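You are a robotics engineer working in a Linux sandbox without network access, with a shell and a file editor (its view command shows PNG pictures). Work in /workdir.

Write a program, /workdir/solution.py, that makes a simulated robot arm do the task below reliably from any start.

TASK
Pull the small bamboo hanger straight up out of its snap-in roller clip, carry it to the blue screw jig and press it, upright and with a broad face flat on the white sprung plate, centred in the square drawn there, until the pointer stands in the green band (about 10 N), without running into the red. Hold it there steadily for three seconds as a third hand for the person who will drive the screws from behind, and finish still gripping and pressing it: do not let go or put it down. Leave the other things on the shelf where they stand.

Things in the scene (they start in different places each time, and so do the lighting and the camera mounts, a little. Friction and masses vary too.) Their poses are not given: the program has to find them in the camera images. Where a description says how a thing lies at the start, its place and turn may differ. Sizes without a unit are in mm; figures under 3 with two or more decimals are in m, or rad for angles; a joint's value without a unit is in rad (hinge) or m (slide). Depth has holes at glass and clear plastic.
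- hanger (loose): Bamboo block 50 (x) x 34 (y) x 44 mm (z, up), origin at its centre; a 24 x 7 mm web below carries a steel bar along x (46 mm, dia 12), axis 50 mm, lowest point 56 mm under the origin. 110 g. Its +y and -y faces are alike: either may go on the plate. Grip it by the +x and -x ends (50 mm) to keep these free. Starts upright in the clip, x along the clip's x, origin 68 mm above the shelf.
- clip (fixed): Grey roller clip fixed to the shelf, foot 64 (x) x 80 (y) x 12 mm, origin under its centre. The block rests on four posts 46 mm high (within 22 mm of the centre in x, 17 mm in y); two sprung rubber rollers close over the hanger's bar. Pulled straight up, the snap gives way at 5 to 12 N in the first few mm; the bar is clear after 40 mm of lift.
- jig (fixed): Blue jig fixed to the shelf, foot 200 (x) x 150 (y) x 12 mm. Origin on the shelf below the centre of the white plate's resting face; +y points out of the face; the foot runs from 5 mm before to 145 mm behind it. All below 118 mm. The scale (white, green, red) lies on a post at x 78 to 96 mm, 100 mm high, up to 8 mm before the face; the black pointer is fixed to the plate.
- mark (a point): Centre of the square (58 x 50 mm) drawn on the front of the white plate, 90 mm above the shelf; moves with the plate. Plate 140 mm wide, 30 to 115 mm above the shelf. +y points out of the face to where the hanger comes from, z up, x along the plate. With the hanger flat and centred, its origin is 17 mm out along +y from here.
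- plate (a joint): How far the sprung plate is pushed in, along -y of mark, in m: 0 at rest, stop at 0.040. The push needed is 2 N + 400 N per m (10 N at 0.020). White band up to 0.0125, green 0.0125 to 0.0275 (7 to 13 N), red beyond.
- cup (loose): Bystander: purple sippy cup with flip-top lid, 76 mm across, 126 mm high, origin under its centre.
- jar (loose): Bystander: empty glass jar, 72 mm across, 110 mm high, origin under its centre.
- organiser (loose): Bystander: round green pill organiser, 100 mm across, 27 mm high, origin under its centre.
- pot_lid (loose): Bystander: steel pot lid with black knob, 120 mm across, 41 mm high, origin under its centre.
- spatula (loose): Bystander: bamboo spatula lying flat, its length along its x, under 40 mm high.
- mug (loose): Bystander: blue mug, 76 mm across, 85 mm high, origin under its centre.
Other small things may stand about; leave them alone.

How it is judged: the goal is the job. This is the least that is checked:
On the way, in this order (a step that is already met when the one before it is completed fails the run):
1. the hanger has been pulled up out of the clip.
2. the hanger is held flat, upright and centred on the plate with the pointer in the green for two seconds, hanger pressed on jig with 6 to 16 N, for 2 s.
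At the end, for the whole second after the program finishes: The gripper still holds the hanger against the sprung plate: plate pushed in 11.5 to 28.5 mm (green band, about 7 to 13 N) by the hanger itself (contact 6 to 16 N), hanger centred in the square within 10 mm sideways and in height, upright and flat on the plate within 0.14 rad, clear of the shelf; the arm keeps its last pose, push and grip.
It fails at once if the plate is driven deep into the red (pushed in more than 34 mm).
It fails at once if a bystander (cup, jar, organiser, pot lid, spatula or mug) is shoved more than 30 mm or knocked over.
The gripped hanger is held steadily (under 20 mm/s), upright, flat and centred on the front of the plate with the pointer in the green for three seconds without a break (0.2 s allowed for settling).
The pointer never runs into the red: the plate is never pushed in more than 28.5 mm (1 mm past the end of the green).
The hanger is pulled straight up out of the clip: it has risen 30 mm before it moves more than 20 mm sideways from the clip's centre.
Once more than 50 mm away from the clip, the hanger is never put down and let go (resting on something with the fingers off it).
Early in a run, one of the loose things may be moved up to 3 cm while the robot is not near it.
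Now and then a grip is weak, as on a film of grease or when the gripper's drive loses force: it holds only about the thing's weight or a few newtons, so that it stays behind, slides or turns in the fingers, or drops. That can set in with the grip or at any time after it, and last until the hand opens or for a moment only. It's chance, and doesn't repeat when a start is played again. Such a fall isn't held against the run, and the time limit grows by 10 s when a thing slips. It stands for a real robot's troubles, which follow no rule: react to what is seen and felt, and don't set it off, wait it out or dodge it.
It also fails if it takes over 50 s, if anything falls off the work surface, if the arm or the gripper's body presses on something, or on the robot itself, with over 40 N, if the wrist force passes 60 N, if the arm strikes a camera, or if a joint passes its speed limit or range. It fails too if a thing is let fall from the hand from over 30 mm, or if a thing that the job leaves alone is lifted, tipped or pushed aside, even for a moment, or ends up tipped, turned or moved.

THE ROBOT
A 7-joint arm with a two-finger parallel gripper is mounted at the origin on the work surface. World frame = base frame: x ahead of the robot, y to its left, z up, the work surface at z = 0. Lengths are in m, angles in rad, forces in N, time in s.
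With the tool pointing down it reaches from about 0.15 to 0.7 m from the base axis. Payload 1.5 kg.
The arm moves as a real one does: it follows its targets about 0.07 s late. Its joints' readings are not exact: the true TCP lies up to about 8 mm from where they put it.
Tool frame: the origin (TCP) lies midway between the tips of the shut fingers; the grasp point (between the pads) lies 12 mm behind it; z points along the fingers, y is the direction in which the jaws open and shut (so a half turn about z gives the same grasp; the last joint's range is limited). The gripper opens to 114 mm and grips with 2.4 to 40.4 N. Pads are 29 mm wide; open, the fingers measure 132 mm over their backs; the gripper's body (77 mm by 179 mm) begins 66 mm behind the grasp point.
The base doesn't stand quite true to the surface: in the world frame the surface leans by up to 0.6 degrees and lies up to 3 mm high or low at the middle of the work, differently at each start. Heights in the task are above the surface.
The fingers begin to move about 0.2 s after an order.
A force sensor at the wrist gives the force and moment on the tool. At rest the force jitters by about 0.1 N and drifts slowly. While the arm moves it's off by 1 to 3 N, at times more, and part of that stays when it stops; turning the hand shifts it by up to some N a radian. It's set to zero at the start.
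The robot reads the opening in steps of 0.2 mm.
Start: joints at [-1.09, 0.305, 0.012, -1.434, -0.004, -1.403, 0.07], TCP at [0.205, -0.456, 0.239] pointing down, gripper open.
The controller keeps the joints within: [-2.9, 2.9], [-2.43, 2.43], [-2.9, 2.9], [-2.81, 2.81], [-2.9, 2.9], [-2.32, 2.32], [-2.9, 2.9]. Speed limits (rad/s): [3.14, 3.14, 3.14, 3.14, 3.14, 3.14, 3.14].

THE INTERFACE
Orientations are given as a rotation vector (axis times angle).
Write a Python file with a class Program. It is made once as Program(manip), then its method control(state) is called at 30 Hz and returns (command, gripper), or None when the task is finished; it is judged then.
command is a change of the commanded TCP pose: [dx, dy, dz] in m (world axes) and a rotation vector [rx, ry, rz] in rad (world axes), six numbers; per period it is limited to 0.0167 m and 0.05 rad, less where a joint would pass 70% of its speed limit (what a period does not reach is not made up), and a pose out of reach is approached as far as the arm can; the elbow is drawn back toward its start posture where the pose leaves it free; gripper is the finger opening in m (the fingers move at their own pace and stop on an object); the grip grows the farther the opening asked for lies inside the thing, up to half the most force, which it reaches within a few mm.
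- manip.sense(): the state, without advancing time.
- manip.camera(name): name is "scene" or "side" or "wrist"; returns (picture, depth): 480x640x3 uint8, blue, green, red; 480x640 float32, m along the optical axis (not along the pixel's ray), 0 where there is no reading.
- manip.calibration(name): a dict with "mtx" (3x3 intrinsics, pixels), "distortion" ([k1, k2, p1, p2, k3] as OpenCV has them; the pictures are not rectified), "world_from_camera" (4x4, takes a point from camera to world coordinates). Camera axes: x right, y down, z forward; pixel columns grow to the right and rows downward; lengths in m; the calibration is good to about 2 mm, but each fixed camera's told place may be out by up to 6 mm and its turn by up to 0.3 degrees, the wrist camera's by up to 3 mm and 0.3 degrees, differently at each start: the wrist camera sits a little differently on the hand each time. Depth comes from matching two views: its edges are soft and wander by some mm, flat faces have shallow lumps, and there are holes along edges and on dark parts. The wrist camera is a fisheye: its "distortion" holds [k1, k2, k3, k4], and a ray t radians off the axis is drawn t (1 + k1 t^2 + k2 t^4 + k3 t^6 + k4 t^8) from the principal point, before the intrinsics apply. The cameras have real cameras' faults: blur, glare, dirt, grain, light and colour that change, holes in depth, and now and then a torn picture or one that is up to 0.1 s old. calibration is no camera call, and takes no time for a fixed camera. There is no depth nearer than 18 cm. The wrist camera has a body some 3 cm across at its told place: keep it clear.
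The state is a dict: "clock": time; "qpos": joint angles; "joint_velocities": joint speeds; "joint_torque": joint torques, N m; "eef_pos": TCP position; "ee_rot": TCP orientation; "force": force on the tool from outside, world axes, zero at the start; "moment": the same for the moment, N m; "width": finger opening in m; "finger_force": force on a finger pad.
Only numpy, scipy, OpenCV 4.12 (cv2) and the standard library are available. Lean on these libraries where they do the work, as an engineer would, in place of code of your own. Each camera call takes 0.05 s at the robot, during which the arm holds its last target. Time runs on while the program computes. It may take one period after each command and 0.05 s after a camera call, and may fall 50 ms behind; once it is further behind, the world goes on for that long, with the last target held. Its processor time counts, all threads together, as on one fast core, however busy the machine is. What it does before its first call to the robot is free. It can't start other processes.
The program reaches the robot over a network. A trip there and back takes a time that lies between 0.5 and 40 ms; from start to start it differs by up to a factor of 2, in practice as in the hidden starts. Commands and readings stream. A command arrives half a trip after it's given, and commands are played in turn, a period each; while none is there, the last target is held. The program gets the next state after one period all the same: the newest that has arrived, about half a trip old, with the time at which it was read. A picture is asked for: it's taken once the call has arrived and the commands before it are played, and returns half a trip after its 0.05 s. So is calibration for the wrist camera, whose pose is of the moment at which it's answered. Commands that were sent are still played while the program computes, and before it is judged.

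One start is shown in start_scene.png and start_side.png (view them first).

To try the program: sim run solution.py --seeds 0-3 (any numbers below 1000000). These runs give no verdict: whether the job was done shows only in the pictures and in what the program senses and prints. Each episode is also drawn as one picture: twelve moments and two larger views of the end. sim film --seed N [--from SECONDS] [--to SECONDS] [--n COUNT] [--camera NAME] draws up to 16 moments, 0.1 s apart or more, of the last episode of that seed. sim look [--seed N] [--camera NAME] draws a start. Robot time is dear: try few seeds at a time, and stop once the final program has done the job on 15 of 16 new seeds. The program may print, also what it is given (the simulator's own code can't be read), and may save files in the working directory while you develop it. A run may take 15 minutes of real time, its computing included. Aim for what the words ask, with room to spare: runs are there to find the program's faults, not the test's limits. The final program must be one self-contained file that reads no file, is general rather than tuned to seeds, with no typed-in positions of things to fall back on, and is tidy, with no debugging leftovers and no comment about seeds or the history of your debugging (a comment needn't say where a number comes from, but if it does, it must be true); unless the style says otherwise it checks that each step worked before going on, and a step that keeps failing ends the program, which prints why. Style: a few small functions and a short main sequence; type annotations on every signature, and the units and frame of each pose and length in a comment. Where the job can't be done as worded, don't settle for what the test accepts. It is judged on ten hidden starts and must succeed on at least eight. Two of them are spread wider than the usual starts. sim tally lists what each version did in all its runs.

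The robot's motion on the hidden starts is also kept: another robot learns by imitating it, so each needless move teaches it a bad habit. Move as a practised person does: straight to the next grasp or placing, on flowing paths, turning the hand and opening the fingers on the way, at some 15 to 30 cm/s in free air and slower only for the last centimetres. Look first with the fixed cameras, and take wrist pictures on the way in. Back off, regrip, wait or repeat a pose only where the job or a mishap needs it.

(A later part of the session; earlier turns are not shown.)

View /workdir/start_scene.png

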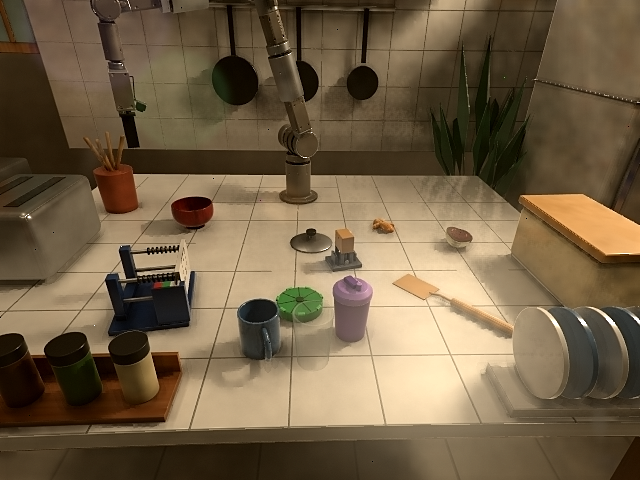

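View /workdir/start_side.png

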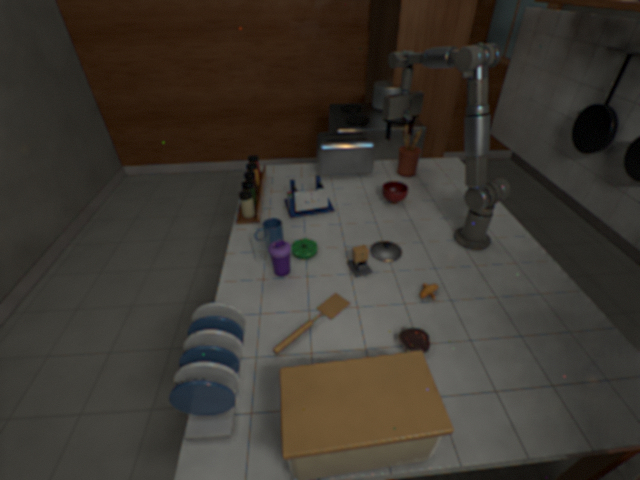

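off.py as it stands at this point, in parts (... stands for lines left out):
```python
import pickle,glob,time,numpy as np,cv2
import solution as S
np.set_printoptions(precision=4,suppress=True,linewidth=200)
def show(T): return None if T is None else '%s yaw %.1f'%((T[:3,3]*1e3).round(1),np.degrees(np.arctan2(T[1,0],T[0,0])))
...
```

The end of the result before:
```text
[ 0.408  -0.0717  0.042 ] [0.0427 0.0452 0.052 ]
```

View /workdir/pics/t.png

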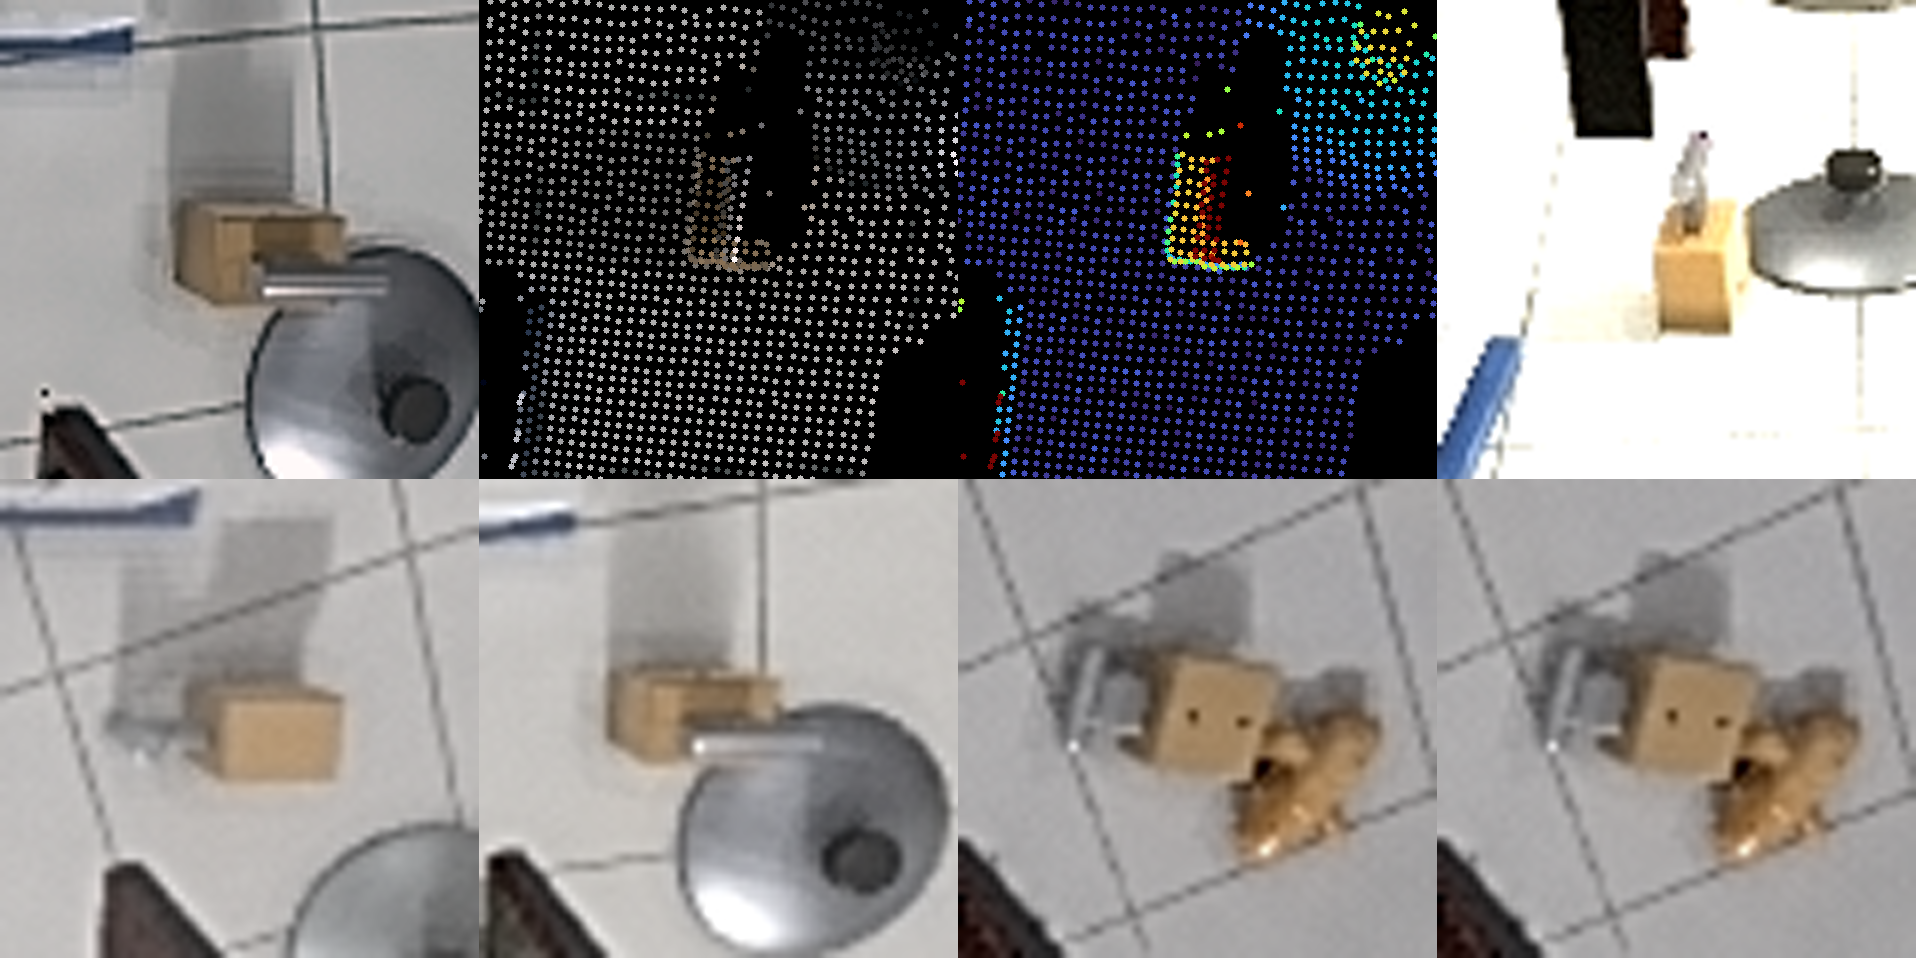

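```bash
cd /workdir; cat > src.py <<'E'
"""Pull the hanger out of its clip and hold it pressed on the jig's sprung plate.

Lengths are in m, angles in rad, forces in N and times in s. A pose is a 4x4 matrix, in the world
frame unless its comment names another. The tool's +x side, which carries the wrist camera, is
turned to the plate, so that this camera sees the hanger, the jig and the pointer.
"""
from collections import deque
from collections.abc import Callable, Generator, Sequence
from dataclasses import dataclass
from typing import Any

import cv2
import numpy as np
from scipy.interpolate import BSpline
from scipy.optimize import least_squares
from scipy.spatial import cKDTree
from scipy.spatial.transform import Rotation

cv2.setNumThreads(1)

Array = np.ndarray
Steps = Generator[Array, None, Any]  # yields one TCP command a period

UP = np.array([0.0, 0.0, 1.0])
PERIOD = 1 / 30  # s
LAG = 0.14  # s from giving a target until the arm reads there
RAMP = np.convolve(np.ones(14), [1, 2, 2, 1])  # spreads a change of speed over one sway of the arm
SPEED, CREEP = 0.27, 0.04  # m/s in free air, and on the last centimetres
TURN_SPEED = 0.85  # rad/s, on average
OPEN, SHUT = 0.078, 0.03  # m between the fingers; SHUT lies well inside the hanger, for the full grip
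FIRM = 14.0  # N on a pad
HOVER = 0.12  # m above the grasp, from where the hanger is measured
SAG = 0.035  # m that the hanger can slide down and still be in the fingers

SEAT_HEIGHT = 0.068  # m, the hanger's origin above the shelf when it is in the clip
MARK_HEIGHT = 0.090  # m, the square's centre above the shelf
TALLEST = 0.126  # m, the tallest bystander
GREEN = (0.0125, 0.0275)  # m of the plate's travel with the pointer in the green
EDGE_INSET = 0.0008  # m by which the block's edges look drawn in, in a picture

# Shapes as boxes [x0, x1, y0, y1, z0, z1], m, each in the frame of its own thing.
HANGER = np.array([
    [-25, 25, -17, 17, -22, 22],  # block
    [-12, 12, -3.5, 3.5, -50, -22],  # web
    [-23, 23, -5, 5, -56, -45],  # bar
]) / 1000
BLOCK = HANGER[:1]
JIG = np.array([
    [-100, 100, -145, 5, 0, 12],  # foot
    [-70, 70, -10, 0, 30, 115],  # plate
    [78, 96, -52, 8, 0, 100],  # post of the scale
    [48, 68, -134, -114, 0, 110], [-68, -48, -134, -114, 0, 110],  # rear posts
    [-48, 48, -134, -114, 0, 24],  # rear beam
    [53, 63, -114, -10, 92, 103], [-63, -53, -114, -10, 92, 103],  # upper rods
    [54, 62, -114, -10, 48, 56], [-62, -54, -114, -10, 48, 56],  # lower rods
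]) / 1000
HAND = np.array([  # tool frame
    [-15, 15, 31, 42, -78, 0], [-15, 15, -42, -31, -78, 0],  # fingers, a little open
    [-39, 39, -90, 90, -170, -78],  # body
    [-45, 45, -45, 45, -300, -170],  # wrist
    [55, 95, -35, 5, -185, -145],  # camera
]) / 1000


class Slip(Exception):
    """The hanger is not held as it must be; a fresh grip can mend that."""


class Failure(Exception):
    """The job cannot go on."""


# ---------------------------------------------------------------- geometry

def pose(position: Any = (0, 0, 0), rotvec: Any = (0, 0, 0)) -> Array:
    """A pose from a position (m) and a rotation vector (rad), both in the parent frame."""
    result = np.eye(4)
    result[:3, :3] = cv2.Rodrigues(np.array(rotvec, float))[0]
    result[:3, 3] = position
    return result


def tool_pose(state: dict) -> Array:
    """World pose of the TCP as the joints read it."""
    return pose(state["eef_pos"], state["ee_rot"])


def local(frame: Array, points: Array) -> Array:
    """Points (m) of the parent frame, expressed in `frame`."""
    return (points - frame[:3, 3]) @ frame[:3, :3]


def turn_between(start: Array, end: Array) -> Array:
    """The rotation vector (rad, parent frame) that turns one pose as the other."""
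    return Rotation.from_matrix(end[:3, :3] @ start[:3, :3].T).as_rotvec()


def apart(points: Array, spot: Array) -> Array:
    """Level distances (m) of world points from a spot."""
    return np.linalg.norm(points[..., :2] - spot[:2], axis=-1)


def thinned(points: Array, count: int) -> Array:
    """At most `count` of the points, evenly picked."""
    return points[np.linspace(0, len(points) - 1, min(count, len(points))).astype(int)]


def box_distance(points: Array, boxes: Array) -> Array:
    """Signed distances (m) of points from boxes in the same frame; the two broadcast."""
    beyond = np.maximum(boxes[:, 0::2] - points, points - boxes[:, 1::2])
    return np.linalg.norm(np.maximum(beyond, 0), axis=-1) + np.minimum(beyond.max(-1), 0)


def shape_distance(points: Array, shape: Array, frame: Array) -> Array:
    """Signed distances (m) of world points from a shape that has the world pose `frame`."""
    return box_distance(local(frame, points)[:, None], shape).min(1)


def facing(boxes: Array, eye: Array) -> Array:
    """The faces of the boxes that look toward `eye` (m, same frame), as boxes of no thickness."""
    faces = []
    for side in range(6):
        face = boxes[(eye[side // 2] - boxes[:, side]) * (1 if side % 2 else -1) > 0]
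        face[:, side ^ 1] = face[:, side]
        faces.append(face)
    return np.vstack(faces)


def grasp_pose(lean: float = 0.0) -> Array:
    """The TCP in the hanger's frame, the hand leaning by `lean` (rad) from its +z toward its +y.

    The fingers lie on the hanger's ends, set back so that its -y face stands 8.5 mm proud of them.
    """
    spot = (0, 0.0145 * np.cos(lean) - 0.0085, -0.017 * np.cos(lean))  # m
    return pose(spot, (-lean, 0, 0)) @ pose(rotvec=-np.pi / 2 * UP) @ pose(rotvec=(np.pi, 0, 0))


def finger_gap(grip: Array) -> float:
    """How far (m) the hanger's -y face stands proud of the fingers; `grip` is its pose in the tool frame."""
    edges = local(grip, np.mgrid[-0.0145:0.0145:2j, 0:1, -0.06:0:13j].reshape(3, -1).T)
    return edges[edges[:, 2] < 0.028, 1].min(initial=1.0) - BLOCK[0, 2]  # below the plate's top only


def toward(hanger: Array, direction: Array) -> Array:
    """Of the hanger's two like world poses, the one with its +y nearer to a world direction."""
    return hanger if hanger[:3, 1] @ direction > 0 else hanger @ pose(rotvec=np.pi * UP)


# ---------------------------------------------------------------- seeing

@dataclass
class View:
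    """One picture, with the points of its depth that lie about the arm's reach."""
    picture: Array  # blue, green, red, balanced so that the shelf is grey
    camera: Array  # world pose of the camera
    pixels: Callable[[Array], Array]  # draws points of the camera frame
    points: Array  # m, world
    colours: Array
    heights: Array  # m above the shelf


class Camera:
    """One of the robot's cameras."""

    def __init__(self, manip: Any, name: str) -> None:
        self.manip, self.name = manip, name
        calibration = manip.calibration(name)
        self.model = cv2.fisheye if name == "wrist" else cv2
        self.lens = calibration["mtx"], calibration["distortion"]
        self.mount = np.linalg.inv(self.carrier()) @ calibration["world_from_camera"]  # carrier's frame
        grid = np.mgrid[0:640:2, 0:480:2].T.reshape(-1, 1, 2).astype(float)
        self.rays = np.c_[self.model.undistortPoints(grid, *self.lens)[:, 0], np.ones(len(grid))]

    def carrier(self) -> Array:
        """World pose of what the camera is fixed to."""
        return tool_pose(self.manip.sense()) if self.name == "wrist" else np.eye(4)

    def pixels(self, points: Array) -> Array:
        """Where points (m, camera frame) are drawn: [column, row]."""
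        return self.model.projectPoints(points.reshape(-1, 1, 3), np.zeros(3), np.zeros(3), *self.lens)[0][:, 0]

    def look(self) -> View:
        """Take a picture and find the shelf in it."""
        picture, depth = self.manip.camera(self.name)
        camera = self.carrier() @ self.mount
        depth = depth[::2, ::2].ravel()
        points = (self.rays * depth[:, None]) @ camera[:3, :3].T + camera[:3, 3]
        keep = (depth > 0) & (apart(points, np.zeros(2)) < 0.87) & (points[:, 0] > 0.05)
        keep &= (points[:, 2] > -0.04) & (points[:, 2] < 0.25)
        points, colours = points[keep], picture[::2, ::2].reshape(-1, 3)[keep]
        heights = shelf_heights(points)
        shelf = thinned(colours[abs(heights) < 0.004], 2000)
        grey = np.median(shelf, axis=0) + 1 if len(shelf) else np.ones(3)
        gain = (grey.mean() / grey).astype(np.float32)
        return View(picture * gain, camera, self.pixels, points, colours * gain, heights)


def shelf_heights(points: Array) -> Array:
    """Heights (m) of world points above the shelf, a plane fitted to the low ones if there are enough."""
    sample = thinned(points[points[:, 2] < 0.03], 2000)
    if len(sample) < 200:
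        return points[:, 2]
    terms = np.c_[sample[:, :2], np.ones(len(sample))]
    plane = UP * np.median(sample[:, 2])
    for band in (0.012, 0.006, 0.004, 0.003):  # m
        near = abs(terms @ plane - sample[:, 2]) < band
        plane = np.linalg.lstsq(terms[near], sample[near, 2], rcond=None)[0]
    return points[:, 2] - points[:, :2] @ plane[:2] - plane[2]


def survey(views: Sequence[View]) -> tuple[Array, Array]:
    """The points of several views (m: world x and y, and height above the shelf) and their colours."""
    return (np.vstack([np.c_[view.points[:, :2], view.heights] for view in views]),
            np.vstack([view.colours for view in views]))


def warmth(colours: Array) -> Array:
    """Red against blue, from -1 to 1: bamboo is well above 0, the jig well below."""
    return (colours[:, 2] - colours[:, 0]) / (colours[:, 2] + colours[:, 0] + 20)


def is_bamboo(colours: Array) -> Array:
    """Which colours are a yellowish brown."""
    blue, green, red = colours.T
    return (warmth(colours) > 0.06) & (green - blue > 0.3 * (red - blue)) & (green < 1.05 * red)


def neighbours(points: Array, spots: Array, radius: float) -> Array:
    """How many of the points lie within a level `radius` (m) of each spot."""
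    return cKDTree(points[:, :2]).query_ball_point(spots[:, :2], radius, return_length=True)


def fit_boxes(points: Array, boxes: Array, guess: Array, noise: float, free: str = "z") -> tuple[Array, float]:
    """Fit a shape to world points good to `noise` (m): its world pose, and the share of the points on it.

    The shape may shift, and turn about those of its axes that are named in `free`.
    """
    axes = np.eye(3)[["xyz".index(name) for name in free]]

    def moved(change: Array) -> Array:
        return pose(0.005 * change[:3], 0.08 * change[3:] @ axes)

    def misfit(change: Array, inside: Array, nearest: Array) -> Array:
        return box_distance(local(moved(change), inside), nearest)

    for scale in (3 * noise, 1.5 * noise, noise):
        inside = local(guess, points)
        nearest = boxes[abs(box_distance(inside[:, None], boxes)).argmin(1)]
        fit = least_squares(misfit, np.zeros(3 + len(free)), loss="cauchy", f_scale=scale, max_nfev=8,
                            ftol=3e-3, args=(inside, nearest))
        guess = guess @ moved(fit.x)
    return guess, float(np.mean(abs(fit.fun) < 2 * noise))


def block_edges(eye: Array) -> tuple[Array, Array, Array]:
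    """Points on the block's edges that `eye` sees, the edges' directions, and which are on the outline.

    All are in the hanger's frame, in m.
    """
    half = BLOCK[0, 1::2] - EDGE_INSET
    points, directions, outer = [], [], []
    for along in range(3):
        across = [axis for axis in range(3) if axis != along]
        for signs in np.array([(1.0, 1), (1, -1), (-1, 1), (-1, -1)]):
            faces_seen = np.sum(eye[across] * signs > half[across] + 0.002)
            for share in np.linspace(-0.75, 0.75, 9 if along == 0 else 6) if faces_seen else ():
                points.append(np.insert(signs, along, share) * half)
                directions.append(np.eye(3)[along])
                outer.append(faces_seen == 1)
    return np.array(points), np.array(directions), np.array(outer)


def edge_offsets(picture: Array, pixels: Array, normals: Array, outer: Array, reach: int) -> Array:
    """How many pixels along each outward normal the bamboo's edge lies; NaN where none is in reach."""
    offsets = np.arange(-reach - 2, reach + 2.1, 0.25)
    grid = pixels[:, None] + offsets[:, None] * normals[:, None]
    sideways = normals[:, None, ::-1] * (1, -1)
    profiles = np.mean([cv2.remap(picture, (grid + shift * sideways).astype(np.float32), None, cv2.INTER_CUBIC)
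                        for shift in (-1, 0, 1)], axis=0)
    yellow = profiles[..., 1:].min(2) - profiles[..., 0]
    within, beyond = yellow[:, :-16], yellow[:, 16:]
    likely = np.where(outer[:, None], within - beyond, np.minimum(within, beyond))
    strength = np.linalg.norm(profiles[:, 11:-5] - profiles[:, 5:-11], axis=2) * np.sqrt(likely.clip(0))
    clear = strength.max(1) > 0.15 * np.median(strength.max(1)) + 20
    return np.where(clear, offsets[8:-8][strength.argmax(1)], np.nan)


def fit_edges(view: View, guess: Array, doubt: Sequence[float], hidden: float = -1.0) -> tuple[Array, float]:
    """Fit the block's edges to a picture: its world pose, and the share of its edges that were met.

    `doubt` is the guess's spread along (m) and about (rad) the hanger's three axes. Edges whose y
    (m, hanger's frame) is below `hidden` are left out.
    """
    start = np.linalg.inv(view.camera) @ guess  # camera frame

    def moved(change: Array) -> Array:
        return pose(*(change * doubt).reshape(2, 3))

    def drawn(change: Array, points: Array) -> Array:
        block = start @ moved(change)
        return view.pixels(points @ block[:3, :3].T + block[:3, 3])

    def misfit(change: Array, points: Array, normals: Array, found: Array) -> Array:
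        return np.r_[((drawn(change, points) - found) * normals).sum(1), 0.5 * change]

    change = np.zeros(6)
    for reach in (5, 3, 2):  # pixels
        edges = block_edges(local(start @ moved(change), np.zeros(3)))
        points, directions, outer = (part[edges[0][:, 1] > hidden] for part in edges)
        pixels = drawn(change, points)
        normals = (drawn(change, points + 0.001 * directions) - pixels)[:, ::-1] * (1, -1)
        normals /= np.linalg.norm(normals, axis=1)[:, None]
        normals *= np.sign(((pixels - drawn(change, np.zeros((1, 3)))) * normals).sum(1))[:, None]
        offsets = edge_offsets(view.picture, pixels, normals, outer, reach)
        seen = ~np.isnan(offsets)
        if seen.sum() < 8:
            return guess, 0.0
        fit = least_squares(misfit, change, loss="soft_l1", f_scale=0.4, max_nfev=6, ftol=3e-3,
                            args=(points[seen], normals[seen], (pixels + offsets[:, None] * normals)[seen]))
        change = fit.x
    return guess @ moved(change), np.sum(abs(fit.fun[:-6]) < 0.8) / len(points)


# How near each cell of a grid in the jig's frame is to its surface: 1 on it, 0 from 15 mm off.
JIG_CELL, JIG_CORNER, JIG_CELLS = 0.005, np.array([-0.12, -0.165, 0.0]), (49, 40, 28)  # m, m, counts
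JIG_NEARNESS = (1 - abs(shape_distance(np.indices(JIG_CELLS).reshape(3, -1).T * JIG_CELL + JIG_CORNER,
                                       JIG, np.eye(4))) / 0.015).clip(0)


def find_jig(views: Sequence[View]) -> Array | None:
    """Rough world pose of the jig: its shape is tried at every turn around the widest low blue patch."""
    points, colours = survey(views)
    raised = (points[:, 2] > 0.006) & (points[:, 2] < 0.125)
    foot = thinned(points[raised & (points[:, 2] < 0.025) & (warmth(colours) < -0.15)], 400)
    if len(foot) < 20:
        return None
    centre = foot[apart(foot, foot[neighbours(foot, foot, 0.11).argmax()]) < 0.15].mean(0) * (1, 1, 0)
    near = points[raised & (apart(points, centre) < 0.2)]
    shifts = np.mgrid[-0.09:0.091:0.015, -0.02:0.161:0.015, 0:1].reshape(3, -1).T  # m, jig's frame
    tries = []
    for yaw in np.arange(0, 2 * np.pi, 0.17):
        turned = pose(centre, yaw * UP)
        cells = np.rint((local(turned, thinned(near, 200)) - shifts[:, None] - JIG_CORNER) / JIG_CELL)
        scores = JIG_NEARNESS[np.ravel_multi_index(cells.astype(int).T, JIG_CELLS, mode="clip")].sum(0)
        tries.append((scores.max(), turned @ pose(shifts[scores.argmax()])))
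    tries.sort(key=lambda entry: -entry[0])
    jig, share = max((fit_boxes(thinned(near, 300), JIG, guess, 0.003) for _, guess in tries[:3]),
                     key=lambda fit: fit[1])
    note("find_jig", share=share)
    return jig if share > 0.3 else None


def find_hanger(views: Sequence[View]) -> Array | None:
    """Rough world pose of the hanger in its clip: a bamboo block that stands alone at its height."""
    points, colours = survey(views)
    wood = points[(abs(points[:, 2] - SEAT_HEIGHT) < 0.028) & is_bamboo(colours)]
    if len(wood) < 20:
        return None
    spots, high = thinned(wood, 400), points[points[:, 2] > SEAT_HEIGHT - 0.015]
    around = neighbours(high, spots, 0.065) - neighbours(high, spots, 0.04)
    above = neighbours(high[high[:, 2] > SEAT_HEIGHT + 0.035], spots, 0.05)
    score = neighbours(wood, spots, 0.035) - 2 * around - 3 * above
    note("find_hanger", score=score.max())
    if score.max() < 15:
        return None
    block = wood[apart(wood, spots[score.argmax()]) < 0.045]
    centre = [*np.median(block[:, :2], axis=0), SEAT_HEIGHT]
    rough, _ = max((fit_boxes(block, BLOCK, pose(centre, yaw * UP), 0.002) for yaw in (0, np.pi / 4)),
                   key=lambda fit: fit[1])
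    # Soft depth cannot tell the block's length from its width; its edges in the pictures can.
    doubt = (0.008, 0.008, 0.006, 1e-4, 1e-4, 0.08)
    return max((rough, rough @ pose(rotvec=np.pi / 2 * UP)),
               key=lambda guess: sum(fit_edges(view, guess, doubt)[1] for view in views))


def find_fallen(views: Sequence[View], before: Array) -> Array | None:
    """Where (m, world) there is bamboo now that was not among the surveyed points `before`."""
    points, colours = survey(views)
    wood = points[is_bamboo(colours) & (points[:, 2] > 0.015) & (points[:, 2] < 0.11)]
    wood = wood[cKDTree(before).query(wood)[0] > 0.009]
    counts = neighbours(wood, wood, 0.03)
    if counts.max(initial=0) < 15:
        return None
    return np.median(wood[apart(wood, wood[counts.argmax()]) < 0.04], axis=0)


def measure_jig(view: View, guess: Array) -> Array | None:
    """World pose of the jig from a wrist view, near `guess`."""
    inside = local(guess, view.points)
    near = (abs(inside[:, 0]) < 0.115) & (abs(inside[:, 1] + 0.07) < 0.095)
    points = thinned(view.points[near & (view.heights > 0.007) & (view.heights < 0.13)], 1500)
    points = np.vstack([thinned(points[points[:, 2] < guess[2, 3] + 0.02], 150),
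                        thinned(points[points[:, 2] > guess[2, 3] + 0.02], 300)])
    if len(points) < 200:
        return None
    faces = facing(JIG, local(guess, view.camera[:3, 3]))
    jig, _ = fit_boxes(thinned(points, 150), faces, guess, 0.004)
    jig, share = fit_boxes(points, faces, jig, 0.0015)
    note("measure_jig", share=share, n=len(points))
    return jig if share > 0.6 else None


def measure_seated(view: View, guess: Array) -> Array | None:
    """World pose of the hanger if it sits in its clip near `guess`: by wrist depth, then by its edges."""
    near = (apart(view.points, guess[:3, 3]) < 0.06) & is_bamboo(view.colours)
    near &= (view.heights > 0.07) & (view.heights < 0.125)
    if near.sum() < 40:
        return None
    height = np.percentile(view.heights[near], 90)
    if abs(height - SEAT_HEIGHT - BLOCK[0, 5]) > 0.007:
        return None
    top = view.points[near & (view.heights > height - 0.005)]
    axis = np.linalg.svd(top[:, :2] - top[:, :2].mean(0), full_matrices=False)[2][0]
    rough = pose(np.median(top, axis=0) - BLOCK[0, 5] * UP, np.arctan2(axis[1], axis[0]) * UP)
    hanger, share = fit_edges(view, rough, (0.004, 0.004, 1e-5, 1e-4, 1e-4, 0.1))
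    note("seated", share=share, height=height, rough=rough)
    return hanger if share > 0.4 else None


def measure_loose(view: View, spot: Array) -> Array | None:
    """World pose of the hanger, however it lies near `spot` (m, world), from a wrist view."""
    near = (apart(view.points, spot) < 0.075) & (view.heights > 0.008) & (view.heights < 0.12)
    wood = near & is_bamboo(view.colours) & (apart(view.points, spot) < 0.045)
    if wood.sum() < 40:
        return None
    points, upper = thinned(view.points[near], 400), np.percentile(view.points[wood, 2], 85)
    top = np.median(view.points[wood & (view.points[:, 2] > upper - 0.008)], axis=0)
    fits = []
    for tilt, half in (((0, 0, 0), 0.022), ((np.pi / 2, 0, 0), 0.017), ((np.pi, 0, 0), 0.022),
                       ((0, np.pi / 2, 0), 0.025)):  # standing, on a broad face, upside down, on end
        guesses = [pose(top - half * UP, yaw * UP) @ pose(rotvec=tilt) for yaw in np.arange(24) * np.pi / 12]
        guesses.sort(key=lambda guess: abs(shape_distance(points, HANGER, guess)).clip(0, 0.006).sum())
        fits += [fit_boxes(points, facing(HANGER, local(guess, view.camera[:3, 3])), guess, 0.0012, "xyz")
                 for guess in guesses[:4]]
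    fits = [(*fit_edges(view, hanger, (0.002, 0.002, 0.002, 0.03, 0.03, 0.03)), share) for hanger, share in fits]
    hanger, edge_share, share = max(fits, key=lambda fit: 0.3 * fit[1] + fit[2])
    note("loose", edge=edge_share, share=share, all=np.array([f[1:] for f in fits]).T.round(2), hanger=hanger)
    return hanger if edge_share > 0.4 else None


def measure_held(view: View, guess: Array) -> Array | None:
    """World pose of the hanger between the fingers, where it may have slid or turned from `guess`."""
    best, to_beat = None, 0.45
    for sunk, turn in ((0, 0), (0.012, 0), (0.006, 0.2), (0.006, -0.2), (0.025, 0), (0.02, 0.3), (0.02, -0.3),
                       (-0.012, 0), (0.01, 0.5), (0.01, -0.5)):  # m, rad
        hanger, share = fit_edges(view, guess @ pose(-sunk * UP, (turn, 0, 0)),
                                  (0.003, 0.005, 0.006, 0.12, 0.005, 0.03))
        note("held?", share=share, d=np.linalg.inv(guess) @ hanger)
        if share > to_beat:
            best, to_beat = hanger, share + 0.05
        if to_beat > 0.8:
            break
    return best


def read_pointer(view: View, jig: Array) -> float | None:
    """How far (m) the plate is pushed in, read from the pointer against the green and red bands."""
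    pitch = 0.0005  # m between samples, which run along the top of the scale in the jig's frame
    strip = np.mgrid[0.083:0.093:6j, 0.0:-0.055:-pitch, 0.1:0.2].reshape(3, 6, -1).T
    pixels = view.pixels(local(np.linalg.inv(jig) @ view.camera, strip.reshape(-1, 3)))
    colours = cv2.remap(view.picture, pixels.reshape(-1, 6, 2).astype(np.float32), None, cv2.INTER_CUBIC).mean(1)
    redness = (colours[:, 2] - colours[:, 1]) / (colours[:, 2] + colours[:, 1] + 20)
    bands = np.repeat([-1.0, 1.0], [round(np.ptp(GREEN) / pitch), round(0.0125 / pitch)])
    match = np.correlate(redness.clip(-0.15, 0.15), bands) / len(bands)
    light = np.log(colours.max(1).clip(0) + 10)
    dip = np.minimum(light[:-16], light[16:]) - light[8:-8]
    note("pointer", match=match.max(), dip=dip.max(), at=match.argmax() * pitch)
    if match.max() < 0.05 or dip.max() < 0.15:
        return None
    return GREEN[0] + (dip.argmax() + 8 - match.argmax()) * pitch


def height_between(things: Array, start: Array, end: Array) -> float:
    """The height (m) of the tallest of the surveyed `things` near the line between two world points.

    A patch without depth may be glass, and counts as the tallest bystander.
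    """
    line = np.linspace(start[:2], end[:2], 30)
    near = things[cKDTree(line).query(things[:, :2])[0] < 0.075]
    lane = (line[:, None] + np.mgrid[-0.04:0.04:3j, -0.04:0.04:3j].reshape(2, -1).T).reshape(-1, 2)
    if neighbours(things, lane, 0.027).min() == 0:
        return TALLEST
    return float(np.sort(near[:, 2])[-4])


# ---------------------------------------------------------------- moving

def heading(tool: Array) -> float:
    """The yaw (rad) of a world tool pose, counted on from the middle of the last joint's range."""
    bearing = np.arctan2(tool[1, 3], tool[0, 3])
    return bearing + (np.arctan2(tool[0, 1], -tool[1, 1]) - bearing + np.pi) % (2 * np.pi) - np.pi


class Arm:
    """The robot's newest state, and where it is meant to be.

    The arm sticks and gives by some mm, so while `steering` a trim draws its readings onto the plan.
    """

    def __init__(self, manip: Any) -> None:
        self.state = manip.sense()
        self.plan = self.tool  # world pose meant for the TCP
        self.stride = np.zeros(3)  # m, world: the plan's last step
        self.trail = deque([(self.state["clock"], self.plan)] * 8, maxlen=8)  # recent plans
        self.steering = True
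        self.opening = self.state["width"]  # m, asked of the fingers

    @property
    def tool(self) -> Array:
        """World pose of the TCP."""
        return tool_pose(self.state)

    def step(self, plan: Array) -> Array:
        """The command that moves the plan on to a world pose close by."""
        clocks, plans = map(np.array, zip(*self.trail))
        due = [np.interp(self.state["clock"] - LAG, clocks, axis) for axis in plans[:, :3, 3].T]
        error = np.r_[(due - self.state["eef_pos"]).clip(-0.008, 0.008),
                      0.3 * turn_between(self.tool, plans[-4]).clip(-0.1, 0.1)]
        self.stride = plan[:3, 3] - self.plan[:3, 3]
        command = np.r_[self.stride, turn_between(self.plan, plan)] + 0.1 * error * self.steering
        self.plan = plan
        self.trail.append((self.state["clock"], plan))
        return command

    def wait(self, seconds: float) -> Steps:
        """Stay in place."""
        for _ in range(round(seconds / PERIOD)):
            yield self.step(self.plan)

    def brake(self) -> Steps:
        """Come smoothly to rest from a move that was broken off."""
        while np.linalg.norm(self.stride) > 0.0005:
            yield self.step(pose(0.7 * self.stride) @ self.plan)

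    def move(self, goal: Array, via: Sequence[Array] = (), speed: float = SPEED,
             slow: tuple[float, float] = (0, 0), turning: tuple[float, float] = (0, 1)) -> Steps:
        """Glide at `speed` (m/s) to a world pose, on a spline with the control points `via` (m, world).

        The first and the last `slow` m are crept. The hand turns over the share `turning` of the way.
        """
        start, degree = self.plan, min(2, len(via) + 1)
        knots = np.pad(np.linspace(0, 1, len(via) + 3 - degree), degree, mode="edge")
        path = BSpline(knots, [start[:3, 3], *via, goal[:3, 3]], degree)(np.linspace(0, 1, 200))
        along = np.r_[0, (np.linalg.norm(np.diff(path, axis=0), axis=1) + 1e-9).cumsum()]
        yaw = (heading(goal) - heading(start)) * UP
        tilt = turn_between(start, pose(rotvec=-yaw) @ goal)
        free = max(along[-1] - sum(slow), 1e-6)
        seconds = max(free / speed, np.linalg.norm(yaw + tilt) / (TURN_SPEED * np.ptp(turning)), 0.1)
        counts = np.ceil(np.array([slow[0] / CREEP, seconds, slow[1] / CREEP]) / PERIOD).astype(int)
        strides = np.convolve(np.repeat(np.array([slow[0], free, slow[1]]) / counts.clip(1), counts), RAMP)
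        for done in strides.cumsum() / strides.sum():
            share = np.interp(done, turning, (0, 1))
            share *= share * (3 - 2 * share)
            plan = pose(rotvec=share * yaw) @ pose(rotvec=share * tilt) @ start
            plan[:3, 3] = [np.interp(done * along[-1], along, axis) for axis in path.T]
            yield self.step(plan)


# ---------------------------------------------------------------- the job

class Program:
    """Runs the job, one command at a time."""

    def __init__(self, manip: Any) -> None:
        self.scene, self.side, self.wrist = (Camera(manip, name) for name in ("scene", "side", "wrist"))
        self.arm = Arm(manip)
        self.jig = np.eye(4)  # world pose
        self.seat = np.eye(4)  # world pose of the hanger when it is in its clip
        self.grip = np.eye(4)  # pose of the hanger in the tool frame
        self.things = np.zeros((0, 3))  # surveyed points, with the jig and the clip flattened
        self.before = np.zeros((0, 3))  # surveyed points of all but the hanger
        self.idle = 0.0  # N that the wrist reads out of the plate without touching it
        self.steps = self.job()

    def control(self, state: dict) -> tuple[Array, float] | None:
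        """The next TCP command and finger opening, or None at the end."""
        self.arm.state = state
        try:
            return next(self.steps), self.arm.opening
        except StopIteration:
            return None
        except Failure as reason:
            print(f"Stopped: {reason}.")
            return None

    def job(self) -> Steps:
        """The main sequence; after a slip it starts over with a fresh grip."""
        self.look_around()
        pick_up = self.take_from_clip
        for _ in range(5):
            try:
                yield from pick_up()
                yield from self.watched(self.carry())
                yield from self.watched(self.press())
                yield from self.watched(self.hold())
                return
            except Slip as slip:
                print(f"Starting over: {slip}.")
                pick_up = self.take_again
        raise Failure("no grip on the hanger has held")

    # ---- looking and feeling

    def look_around(self) -> None:
        """Find the jig, the hanger and whatever else stands about with the fixed cameras."""
        for _ in range(3):
            views = [self.scene.look(), self.side.look()]
            jig, hanger = find_jig(views), find_hanger(views)
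            if jig is not None and hanger is not None:
                break
        else:
            raise Failure(f"the {'jig' if jig is None else 'hanger'} is not to be seen")
        self.jig, self.seat = jig, toward(hanger, jig[:3, 1])
        points, _ = survey(views)
        at_clip = apart(points, hanger[:3, 3]) < 0.07
        at_jig = (abs(local(jig, points)[:, :2] - (0, -0.09)) < (0.115, 0.11)).all(1)
        self.before = points[~(at_clip & (points[:, 2] > 0.045))]
        self.things = points * np.where((at_clip | at_jig)[:, None], (1, 1, 0), 1)
        note("coarse", jig=jig, hanger=self.seat)

    def glance(self, measure: Callable[[View], Any], tries: int = 3) -> Steps:
        """Returns what `measure` makes of a wrist view at rest; None if it makes nothing of any."""
        for _ in range(tries):
            yield from self.arm.wait(2 * PERIOD)
            result = measure(self.wrist.look())
            if result is not None:
                return result
        return None

    def see_grip(self, view: View) -> Array | None:
        """Pose of the hanger in the tool frame, as a wrist view shows it."""
        tool = view.camera @ np.linalg.inv(self.wrist.mount)
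        hanger = measure_held(view, tool @ self.grip)
        return None if hanger is None else np.linalg.inv(tool) @ hanger

    def holding(self) -> bool:
        """Whether the fingers are shut on something as long as the hanger."""
        return self.arm.opening == SHUT and 0.046 < self.arm.state["width"] < 0.06

    def push(self) -> float:
        """The force (N) with which the plate pushes back."""
        return self.arm.state["force"] @ self.jig[:3, 1] - self.idle

    def watched(self, steps: Steps, patience: float = 0.3) -> Steps:
        """Pass on the steps while the hanger is held, and not weakly for longer than `patience` (s)."""
        weak = 0.0
        for command in steps:
            yield command
            weak = weak + PERIOD if self.arm.state["finger_force"] < FIRM else 0.0
            if not self.holding():
                raise Slip("the hanger has left the fingers")
            if weak > patience:
                raise Slip("the grip has lost its force")

    def level(self, start: Array, end: Array) -> float:
        """The world z (m) at which the hanger's origin clears all between two world points, even if it sags."""
        shelf = self.seat[2, 3] - SEAT_HEIGHT
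        return shelf + max(height_between(self.things, start, end), 0.03) + SAG - HANGER[2, 4]

    # ---- the steps of the job

    def take_from_clip(self) -> Steps:
        """Reach over the clip, measure the hanger and grip it; look for it if it is not there."""
        yield from self.reach(pose(HOVER * UP) @ self.seat @ grasp_pose())
        hanger = yield from self.glance(lambda view: measure_seated(view, self.seat))
        if hanger is None:
            yield from self.take_from_shelf()
            return
        self.seat = toward(hanger, self.seat[:3, 1])
        note("hanger", hanger=self.seat)
        yield from self.close_on(self.seat, grasp_pose())

    def reach(self, hover: Array) -> Steps:
        """Swing the opening hand to a world pose, rising first if it is lower down."""
        here, there = self.arm.plan[:3, 3], hover[:3, 3]
        self.arm.opening, self.arm.steering = OPEN, True
        if here[2] > there[2]:
            yield from self.arm.move(hover, [np.r_[(0.25 * here + 0.75 * there)[:2], here[2]]])
        else:
            yield from self.arm.move(hover, [np.r_[here[:2], there[2]]] * 2, turning=(0.2, 1))

    def close_on(self, hanger: Array, grasp: Array) -> Steps:
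        """Slide the fingers down the hanger (world pose) to `grasp` (its frame), and shut them."""
        arm, goal = self.arm, hanger @ grasp
        spot, back, rest = goal[:3, 3], -goal[:3, 2], self.arm.state["force"]
        via = [spot + 0.085 * back, spot + 0.04 * back]
        for command in arm.move(goal, via, 0.2, slow=(0, 0.004), turning=(0, 0.6)):
            left = np.linalg.norm(arm.plan[:3, 3] - spot)
            arm.opening = SHUT if left < 0.003 else arm.opening
            yield command
            if (arm.state["force"] - rest) @ back > 10:
                arm.opening = OPEN
                raise Slip("the fingers met something on the way in")
        for _ in range(round(0.8 / PERIOD)):
            if self.holding() and arm.state["finger_force"] > FIRM:
                break
            arm.steering = arm.state["width"] > 0.056
            yield from arm.wait(PERIOD)
        else:
            arm.opening = OPEN
            raise Slip("the fingers did not shut firmly on the hanger")
        self.grip = np.linalg.inv(arm.tool) @ hanger
        self.grip[1, 3] = 0  # the fingers have centred it
        note("gripped", grip=self.grip, w=arm.state["width"])

    def carry(self) -> Steps:
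        """Pull the hanger straight up and swing it over the things in the way to just before the plate."""
        arm = self.arm
        start, gate = arm.plan[:3, 3], self.jig @ pose((0, 0.075, 0))
        gate[2, 3] = self.level(start, gate[:3, 3])
        gate = gate @ np.linalg.inv(self.grip)
        top = np.r_[start[:2], max(gate[2, 3], start[2] + 0.055 + SAG)]
        way = (gate[:3, 3] - top) * (1, 1, 0)
        via = [top - 0.04 * UP, top, top + way * min(0.4, 0.09 / np.linalg.norm(way))]
        rise = (top[2] - start[2]) / (top[2] - start[2] + np.linalg.norm(way))
        note("carry", top=top, gate=gate)
        for command in arm.move(gate, via, 0.25, slow=(0.006, 0), turning=(0.8 * rise, 1)):
            arm.steering = arm.steering or arm.plan[2, 3] > start[2] + 0.06
            yield command

    def press(self) -> Steps:
        """Measure the jig and the grip, then lay the hanger on the square and push to mid green."""
        def measure(view: View) -> tuple[Array, Array] | None:
            jig, grip = measure_jig(view, self.jig), self.see_grip(view)
            return None if jig is None or grip is None else (jig, grip)

        arm, found = self.arm, (yield from self.glance(measure))
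        if found is None:
            raise Slip("the hanger and the jig cannot both be made out")
        self.jig, self.grip = found
        note("gate", jig=self.jig, seen=self.grip, gap=finger_gap(self.grip))
        if finger_gap(self.grip) < 0.003:
            raise Slip("the fingers would meet the plate before the hanger")
        touch = self.jig @ pose((0, -BLOCK[0, 2], MARK_HEIGHT)) @ np.linalg.inv(self.grip)
        out, spot, readings = self.jig[:3, 1], touch[:3, 3], []
        via = [spot + 0.04 * out, spot + 0.015 * out]
        for command in arm.move(pose(-np.mean(GREEN) * out) @ touch, via, 0.16, (0, 0.03), (0, 0.5)):
            if not readings or (arm.state["eef_pos"] - spot) @ out > 0.01:
                readings.append(arm.state["force"] @ out)
                self.idle = np.median(readings)
            if self.push() > 10.5:
                break
            yield command
        yield from self.bear_in()
        note("pressed", push=self.push(), zero=self.idle, err=local(touch, arm.state["eef_pos"]))

    def bear_in(self) -> Steps:
        """Let the trim make up for what the arm gives under the push, then freeze the command."""
        arm = self.arm
        for _ in range(round(0.8 / PERIOD)):
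            if abs((arm.tool - arm.plan)[:3, 3] @ self.jig[:3, 1]) < 0.0015 or self.push() > 11:
                break
            yield from arm.wait(PERIOD)
        arm.steering, arm.plan = False, arm.tool

    def inspect(self, view: View) -> float | None:
        """The plate's travel (m) in a wrist view; raises Slip if the hanger has given way in the fingers."""
        tool = view.camera @ np.linalg.inv(self.wrist.mount)
        fits = [fit_edges(view, tool @ self.grip @ pose((0, back, 0)), (0.002, 0.005, 1e-4, 1e-4, 1e-4, 0.02),
                          hidden=-0.005) for back in (0, 0.008)]
        hanger, share = max(fits, key=lambda fit: fit[1])
        note("inhold", share=share, d=np.linalg.inv(tool @ self.grip) @ hanger)
        if share > 0.4 and finger_gap(np.linalg.inv(tool) @ hanger) < 0.002:
            raise Slip("the plate has pushed the hanger back between the fingers")
        return read_pointer(view, self.jig) if share > 0.4 else None

    def hold(self) -> Steps:
        """Check the pointer and keep still for three seconds; check again whenever the push changes."""
        arm = self.arm
        for _ in range(5):
            travel = yield from self.glance(self.inspect)
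            if travel is None:
                print("The pointer cannot be read; going by the force.")
                travel = (self.push() - 2) / 400
            note("travel", travel=travel, push=self.push())
            if abs(travel - np.mean(GREEN)) > 0.004:
                arm.steering = True
                yield from arm.move(pose((travel - np.mean(GREEN)) * self.jig[:3, 1]) @ arm.plan, speed=CREEP)
                yield from self.bear_in()
                continue
            pushes, until = [self.push()], arm.state["clock"] + 3.1
            while abs(np.mean(pushes[-3:]) - np.mean(pushes[:6])) < 1.0:
                if arm.state["clock"] > until:
                    print(f"Holding: plate in by {travel * 1000:.1f} mm, push {pushes[-1]:.1f} N.")
                    return
                yield from arm.wait(PERIOD)
                pushes.append(self.push())
        raise Failure("the pointer does not stay in the green")

    # ---- after a slip

    def take_again(self) -> Steps:
        """Get a fresh grip, after putting the hanger back in its clip if it is still in the hand."""
        arm = self.arm
        yield from arm.brake()
        ahead = local(self.jig, arm.plan[:3, 3])
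        if abs(ahead[0]) < 0.05 and ahead[1] < 0.04 and ahead[2] < 0.13:
            arm.steering = True
            yield from arm.move(pose((0.05 - ahead[1]) * self.jig[:3, 1]) @ arm.plan, speed=0.1)
        if self.holding():
            yield from self.watched(self.put_back(), patience=np.inf)
            arm.opening = OPEN
        if apart(arm.plan[:3, 3], self.seat[:3, 3]) < 0.04:
            arm.opening = OPEN
            yield from arm.wait(0.3 if arm.state["finger_force"] > 0 else 0)
            yield from self.take_from_clip()
        else:
            yield from self.take_from_shelf()

    def put_back(self) -> Steps:
        """Snap the hanger into its clip; if it slides up in a weak grip, the palm pushes it home."""
        arm = self.arm
        here, seated = arm.plan[:3, 3], self.seat @ np.linalg.inv(self.grip)
        if apart(here, seated[:3, 3]) > 0.004:
            above = pose((0.04 + SAG) * UP) @ seated
            z = max(above[2, 3], self.level(here, above[:3, 3]) + seated[2, 3] - self.seat[2, 3])
            arm.steering = True
            yield from arm.move(above, [np.r_[(here + share * (above[:3, 3] - here))[:2], z]
                                        for share in (0, 0.3, 1)], 0.22)
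            grip = yield from self.glance(self.see_grip)
            self.grip = self.grip if grip is None else grip
            seated = self.seat @ np.linalg.inv(self.grip)
            note("putback", grip=self.grip)
            spot = seated[:3, 3]
            yield from arm.move(pose(0.016 * UP) @ seated, [spot + 0.06 * UP, spot + 0.04 * UP], 0.12,
                                turning=(0, 0.4))
        arm.steering, rest = False, arm.state["force"][2]
        floor = self.seat[2, 3] - SEAT_HEIGHT + 0.013  # m, world z of the fingertips on the clip's foot
        while arm.state["force"][2] - rest < 12 and arm.plan[2, 3] > floor:
            yield arm.step(pose(-0.025 * PERIOD * UP) @ arm.plan)
        note("seated?", dz=arm.tool[2, 3] - seated[2, 3], f=arm.state["force"][2] - rest)
        yield arm.step(pose(0.003 * UP) @ arm.plan)

    def take_from_shelf(self) -> Steps:
        """Find the hanger where it fell, and grip its ends with the hand leaning as it has room to."""
        arm = self.arm
        if arm.plan[2, 3] < 0.16:
            yield from self.reach(pose((0.17 - arm.plan[2, 3]) * UP) @ arm.plan)
        for _ in range(3):
            yield from arm.wait(0.3)
            views = [self.scene.look(), self.side.look()]
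            spot = find_fallen(views, self.before)
            if spot is not None:
                break
        else:
            raise Failure("the hanger is lost from sight")
        note("fallen", spot=spot)
        hover = pose(rotvec=heading(arm.plan) * UP) @ pose(rotvec=(np.pi, 0, 0))
        hover[:3, 3] = np.r_[spot[:2], max(0.16, spot[2] + 0.09)] - 0.04 * hover[:3, 0]
        yield from self.reach(hover)
        hanger = yield from self.glance(lambda view: measure_loose(view, spot))
        if hanger is None:
            raise Failure("how the hanger lies cannot be made out")
        hanger = toward(hanger, UP if hanger[2, 2] < 0.8 else self.jig[:3, 1])
        grasp = roomiest_grasp(hanger, survey(views)[0])
        goal = hanger @ grasp
        entry = pose(-0.1 * goal[:3, 2]) @ goal
        yield from arm.move(entry, [np.r_[entry[:2, 3], arm.plan[2, 3]]], turning=(0, 0.9))
        yield from self.close_on(hanger, grasp)


def roomiest_grasp(hanger: Array, points: Array) -> Array:
    """The TCP pose (hanger's frame) that keeps the hand clearest of the surveyed points around the hanger."""
    if abs(hanger[2, 0]) > 0.4 or hanger[2, 2] < -0.2:
        raise Failure("the hanger lies on its end or upside down, and cannot be gripped to go on the plate")
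    tipped = np.arctan2(hanger[2, 1], hanger[2, 2])  # rad from upright
    if tipped < 0.6:
        return grasp_pose()
    points = points[(points[:, 2] > 0.015) & (points[:, 2] < 0.135) & (apart(points, hanger[:3, 3]) < 0.35)]
    points = points[shape_distance(points, HANGER, hanger) > 0.018]

    def room(lean: float) -> float:
        gaps = np.sort(np.r_[shape_distance(points, HAND, hanger @ grasp_pose(lean)), np.ones(6)])
        return min(gaps[5], 0.02)

    lean = max(tipped * np.array([0.5, 0.6, 0.4, 0.7]), key=room)
    note("lean", tipped=tipped, lean=lean, room=room(lean))
    if room(lean) < 0:
        raise Failure("there is no room for the hand where the hanger lies")
    return grasp_pose(lean)
E
cat > mk.sh <<'E'
grep -v '^ *note(' src.py > solution.py
cat src.py devtail.py $1 > dev.py
E
sh mk.sh; cp src.py /tmp/x.py; python3 -c "import solution"; sim run dev.py --seeds 12-15 | grep -v drawn
```

```text
seed 12: ran (15.48 s, 0.3 s of it while the program computed)
  peaks (forces smoothed over 0.04 s; joint_speed as a share of its limit): {'wrist_N': 10.32, 'joint_speed': 0.35}
  printed:
    0.02 find_jig share=0.6233
    0.02 find_hanger score=154
    0.02 coarse jig=[ 5.897e+02 -8.970e+01  5.000e-01] r[0.  0.  2.6] hanger=[527.9 366.2  67.3] r[  0.    0.  -20.6]
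    4.40 seated share=0.7843 height=0.0905 rough=[521.9 362.6  66.7] r[  0.   0. 155.]
    4.40 hanger hanger=[523.  364.5  66.7] r[ -0.   -0.  -20.5]
    6.01 gripped grip=[  7.3   0.  -16.7] r[ 1.799e+02  1.000e-01 -8.970e+01] w=0.0501
    6.01 carry top=[0.5251 0.3701 0.1397] gate=[585.9  -7.4 103. ] r[ 1.799e+02  1.000e-01 -8.700e+01]
    8.61 measure_jig share=0.9756 n=450
    8.61 held? share=0.8431 d=[ 1.3 -0.6  1.8] r[-0.4 -0.1 -0.7]
    8.61 gate jig=[591.6 -88.1   1.6] r[0.  0.  2.7] seen=[  8.   -1.3 -18.5] r[179.5   0.2 -88.9] gap=0.0102
    10.98 pressed push=9.1497 zero=0.3496 err=[ 0.0186 -0.0002 -0.0001]
    11.05 inhold share=0.8824 d=[-0.1  1.6 -0. ] r[-0. -0. -1.]
    11.05 pointer match=0.1241 dip=0.4884 at=0.0175
    11.05 travel travel=0.019 push=9.3046
    Holding: plate in by 19.0 mm, push 9.9 N.
    data/run_17992180882752.pkl
seed 13: ran (15.12 s, 0.39 s of it while the program computed)
  peaks (forces smoothed over 0.04 s; joint_speed as a share of its limit): {'wrist_N': 10.13, 'joint_speed': 0.36}
  printed:
    0.14 find_jig share=0.7067
    0.14 find_hanger score=124
    0.14 coarse jig=[ 6.275e+02 -1.199e+02  3.000e-01] r[ 0.   0.  13.8] hanger=[442.4 272.1  67.8] r[  0.    0.  -15.5]
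    4.00 seated share=0.7778 height=0.0908 rough=[438.1 276.   68.8] r[  0.    0.  160.4]
    4.00 hanger hanger=[437.9 277.7  68.8] r[ -0.   -0.  -16.5]
    5.69 gripped grip=[  5.1   0.  -17.7] r[-1.799e+02  1.000e-01 -8.970e+01] w=0.0501
    5.69 carry top=[0.4396 0.2834 0.1418] gate=[608.5 -42.2 104.1] r[ 1.799e+02 -1.000e-01 -7.600e+01]
    8.26 measure_jig share=0.9667 n=450
    8.26 held? share=0.9804 d=[-0.4  1.   0.7] r[-1.2  0.1 -0.4]
    8.26 gate jig=[ 625.9 -113.    -2.6] r[ 0.   0.  15.2] seen=[  4.1   0.4 -18.3] r[179.   -0.  -89.4] gap=0.0062
    10.61 pressed push=9.2216 zero=0.3442 err=[ 0.0186 -0.0006 -0.0001]
    10.68 inhold share=1.0 d=[ 0.1 -0.1 -0. ] r[-0.  -0.  -0.3]
    10.68 pointer match=0.123 dip=0.5936 at=0.0185
    10.68 travel travel=0.019 push=9.3488
    Holding: plate in by 19.0 mm, push 9.8 N.
    data/run_17992180896786.pkl
seed 14: ran (18.81 s, 0.53 s of it while the program computed)
  peaks (forces smoothed over 0.04 s; joint_speed as a share of its limit): {'wrist_N': 9.67, 'joint_speed': 0.25}
  printed:
    0.20 find_jig share=0.82
    0.20 find_hanger score=169
    0.20 coarse jig=[ 466.2 -125.2   -0.5] r[  0.    0.  -20.3] hanger=[448.  260.1  68.2] r[ 0.   0.  24.5]
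    4.03 seated share=0.549 height=0.091 rough=[446.3 259.7  65. ] r[   0.     0.  -154.4]
    4.03 hanger hanger=[445.8 261.8  65. ] r[-0.  -0.  23.4]
    5.65 gripped grip=[  5.7   0.  -17.4] r[-180.     0.2  -89.9] w=0.0501
    5.65 carry top=[0.4434 0.2673 0.138 ] gate=[494.2 -49.5 100.6] r[ 179.8   -0.  -110.1]
    8.02 measure_jig share=0.9778 n=450
    8.02 held? share=0.902 d=[0.2 0.4 0.6] r[-1.   0.   1.7]
    8.02 gate jig=[ 463.  -129.2   -1.1] r[  0.    0.  -19.1] seen=[  5.4  -0.2 -18. ] r[ 1.79e+02  1.00e-01 -9.16e+01] gap=0.0074
    10.32 pressed push=9.5736 zero=0.3337 err=[ 0.0185 -0.0009 -0.0006]
    10.38 inhold share=1.0 d=[-0.   0.5 -0. ] r[-0.   0.  -0.7]
    10.38 pointer match=0.131 dip=0.452 at=0.017
    10.38 travel travel=0.0445 push=9.2536
    12.00 inhold share=0.9412 d=[-0.1  0.3 -0. ] r[ 0.   0.  -1.3]
    12.00 pointer match=0.1409 dip=0.4986 at=0.0165
    12.00 travel travel=0.043 push=-0.2948
    13.33 inhold share=0.9412 d=[-0.1  0.4 -0. ] r[-0.  -0.  -0.4]
    13.33 pointer match=0.1408 dip=1.005 at=0.018
    13.33 travel travel=-0.0005 push=-0.5035
    14.55 inhold share=0.9412 d=[-0.1  0.3 -0. ] r[-0.   0.  -1.7]
    14.55 pointer match=0.1412 dip=0.7248 at=0.0175
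    14.55 travel travel=-0.0005 push=-0.0407
    15.93 inhold share=1.0 d=[-0.1  0.2 -0. ] r[-0.   0.  -1.3]
    15.93 pointer match=0.1401 dip=0.6229 at=0.017
    15.93 travel travel=0.044 push=6.272
    Stopped: the pointer does not stay in the green.
    data/run_17992180995631.pkl
seed 15: ran (14.86 s, 0.43 s of it while the program computed)
  peaks (forces smoothed over 0.04 s; joint_speed as a share of its limit): {'wrist_N': 9.61, 'joint_speed': 0.4}
  printed:
    0.10 find_jig share=0.8567
    0.10 find_hanger score=152
    0.10 coarse jig=[ 474.4 -246.    -0.6] r[ 0.   0.  16.3] hanger=[607.1 146.8  67.5] r[  0.    0.  -26.8]
    3.76 seated share=0.8824 height=0.0908 rough=[607.4 147.2  65.6] r[  0.    0.  152.7]
    3.76 hanger hanger=[608.  149.1  65.6] r[ -0.    0.  -30.2]
    5.38 gripped grip=[  6.    0.  -16.6] r[180.  -0. -90.] w=0.0501
    5.38 carry top=[0.611  0.1543 0.1386] gate=[ 451.6 -168.2  102. ] r[-180.     0.   -73.8]
    7.91 measure_jig share=0.9768 n=302
    7.91 held? share=0.7451 d=[ 4.  -0.9  1.3] r[ 1.4  0.2 -1.2]
    7.91 held? share=0.7647 d=[ 4.1 -0.8  1.1] r[ 1.5  0.2 -1.3]
    7.91 held? share=0.7059 d=[ 4.1 -1.1  1.9] r[ 2.5  0.4 -2.1]
    7.91 held? share=0.7255 d=[ 4.1 -0.9  1.2] r[ 1.4  0.1 -1.2]
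    7.91 held? share=0.4333 d=[  4.7  -5.  -11.5] r[ 9.   0.3 -3.9]
    7.91 held? share=0.4667 d=[ 4.  -5.2  0.6] r[16.9  1.5 -4.9]
    7.91 held? share=0.7647 d=[ 4.  -0.7  1. ] r[ 1.3 -0.  -0.7]
    7.91 held? share=0.4118 d=[ 2.9 -2.2 21.6] r[-10.1  -0.3  -1.1]
    7.91 held? share=0.4333 d=[ 4.  -2.9  0.7] r[23.4  2.  -4. ]
    7.91 held? share=0.4706 d=[ 4.2 -1.3  1.6] r[-34.7   0.9   1.3]
    7.91 gate jig=[ 483.2 -237.9   -7.9] r[ 0.   0.  16.6] seen=[  7.   -4.  -17.9] r[-178.7   -0.2  -88.8] gap=0.009
    10.34 pressed push=9.0247 zero=0.1874 err=[0.0185 0.0001 0.001 ]
    10.41 inhold share=0.8824 d=[ 0.4 -0.1  0. ] r[ 0.  -0.  -0.1]
    10.41 pointer match=0.0971 dip=0.2669 at=0.0205
    10.41 travel travel=0.017 push=8.9705
    Holding: plate in by 17.0 mm, push 9.2 N.
    data/run_17992180909066.pkl
4 run
```

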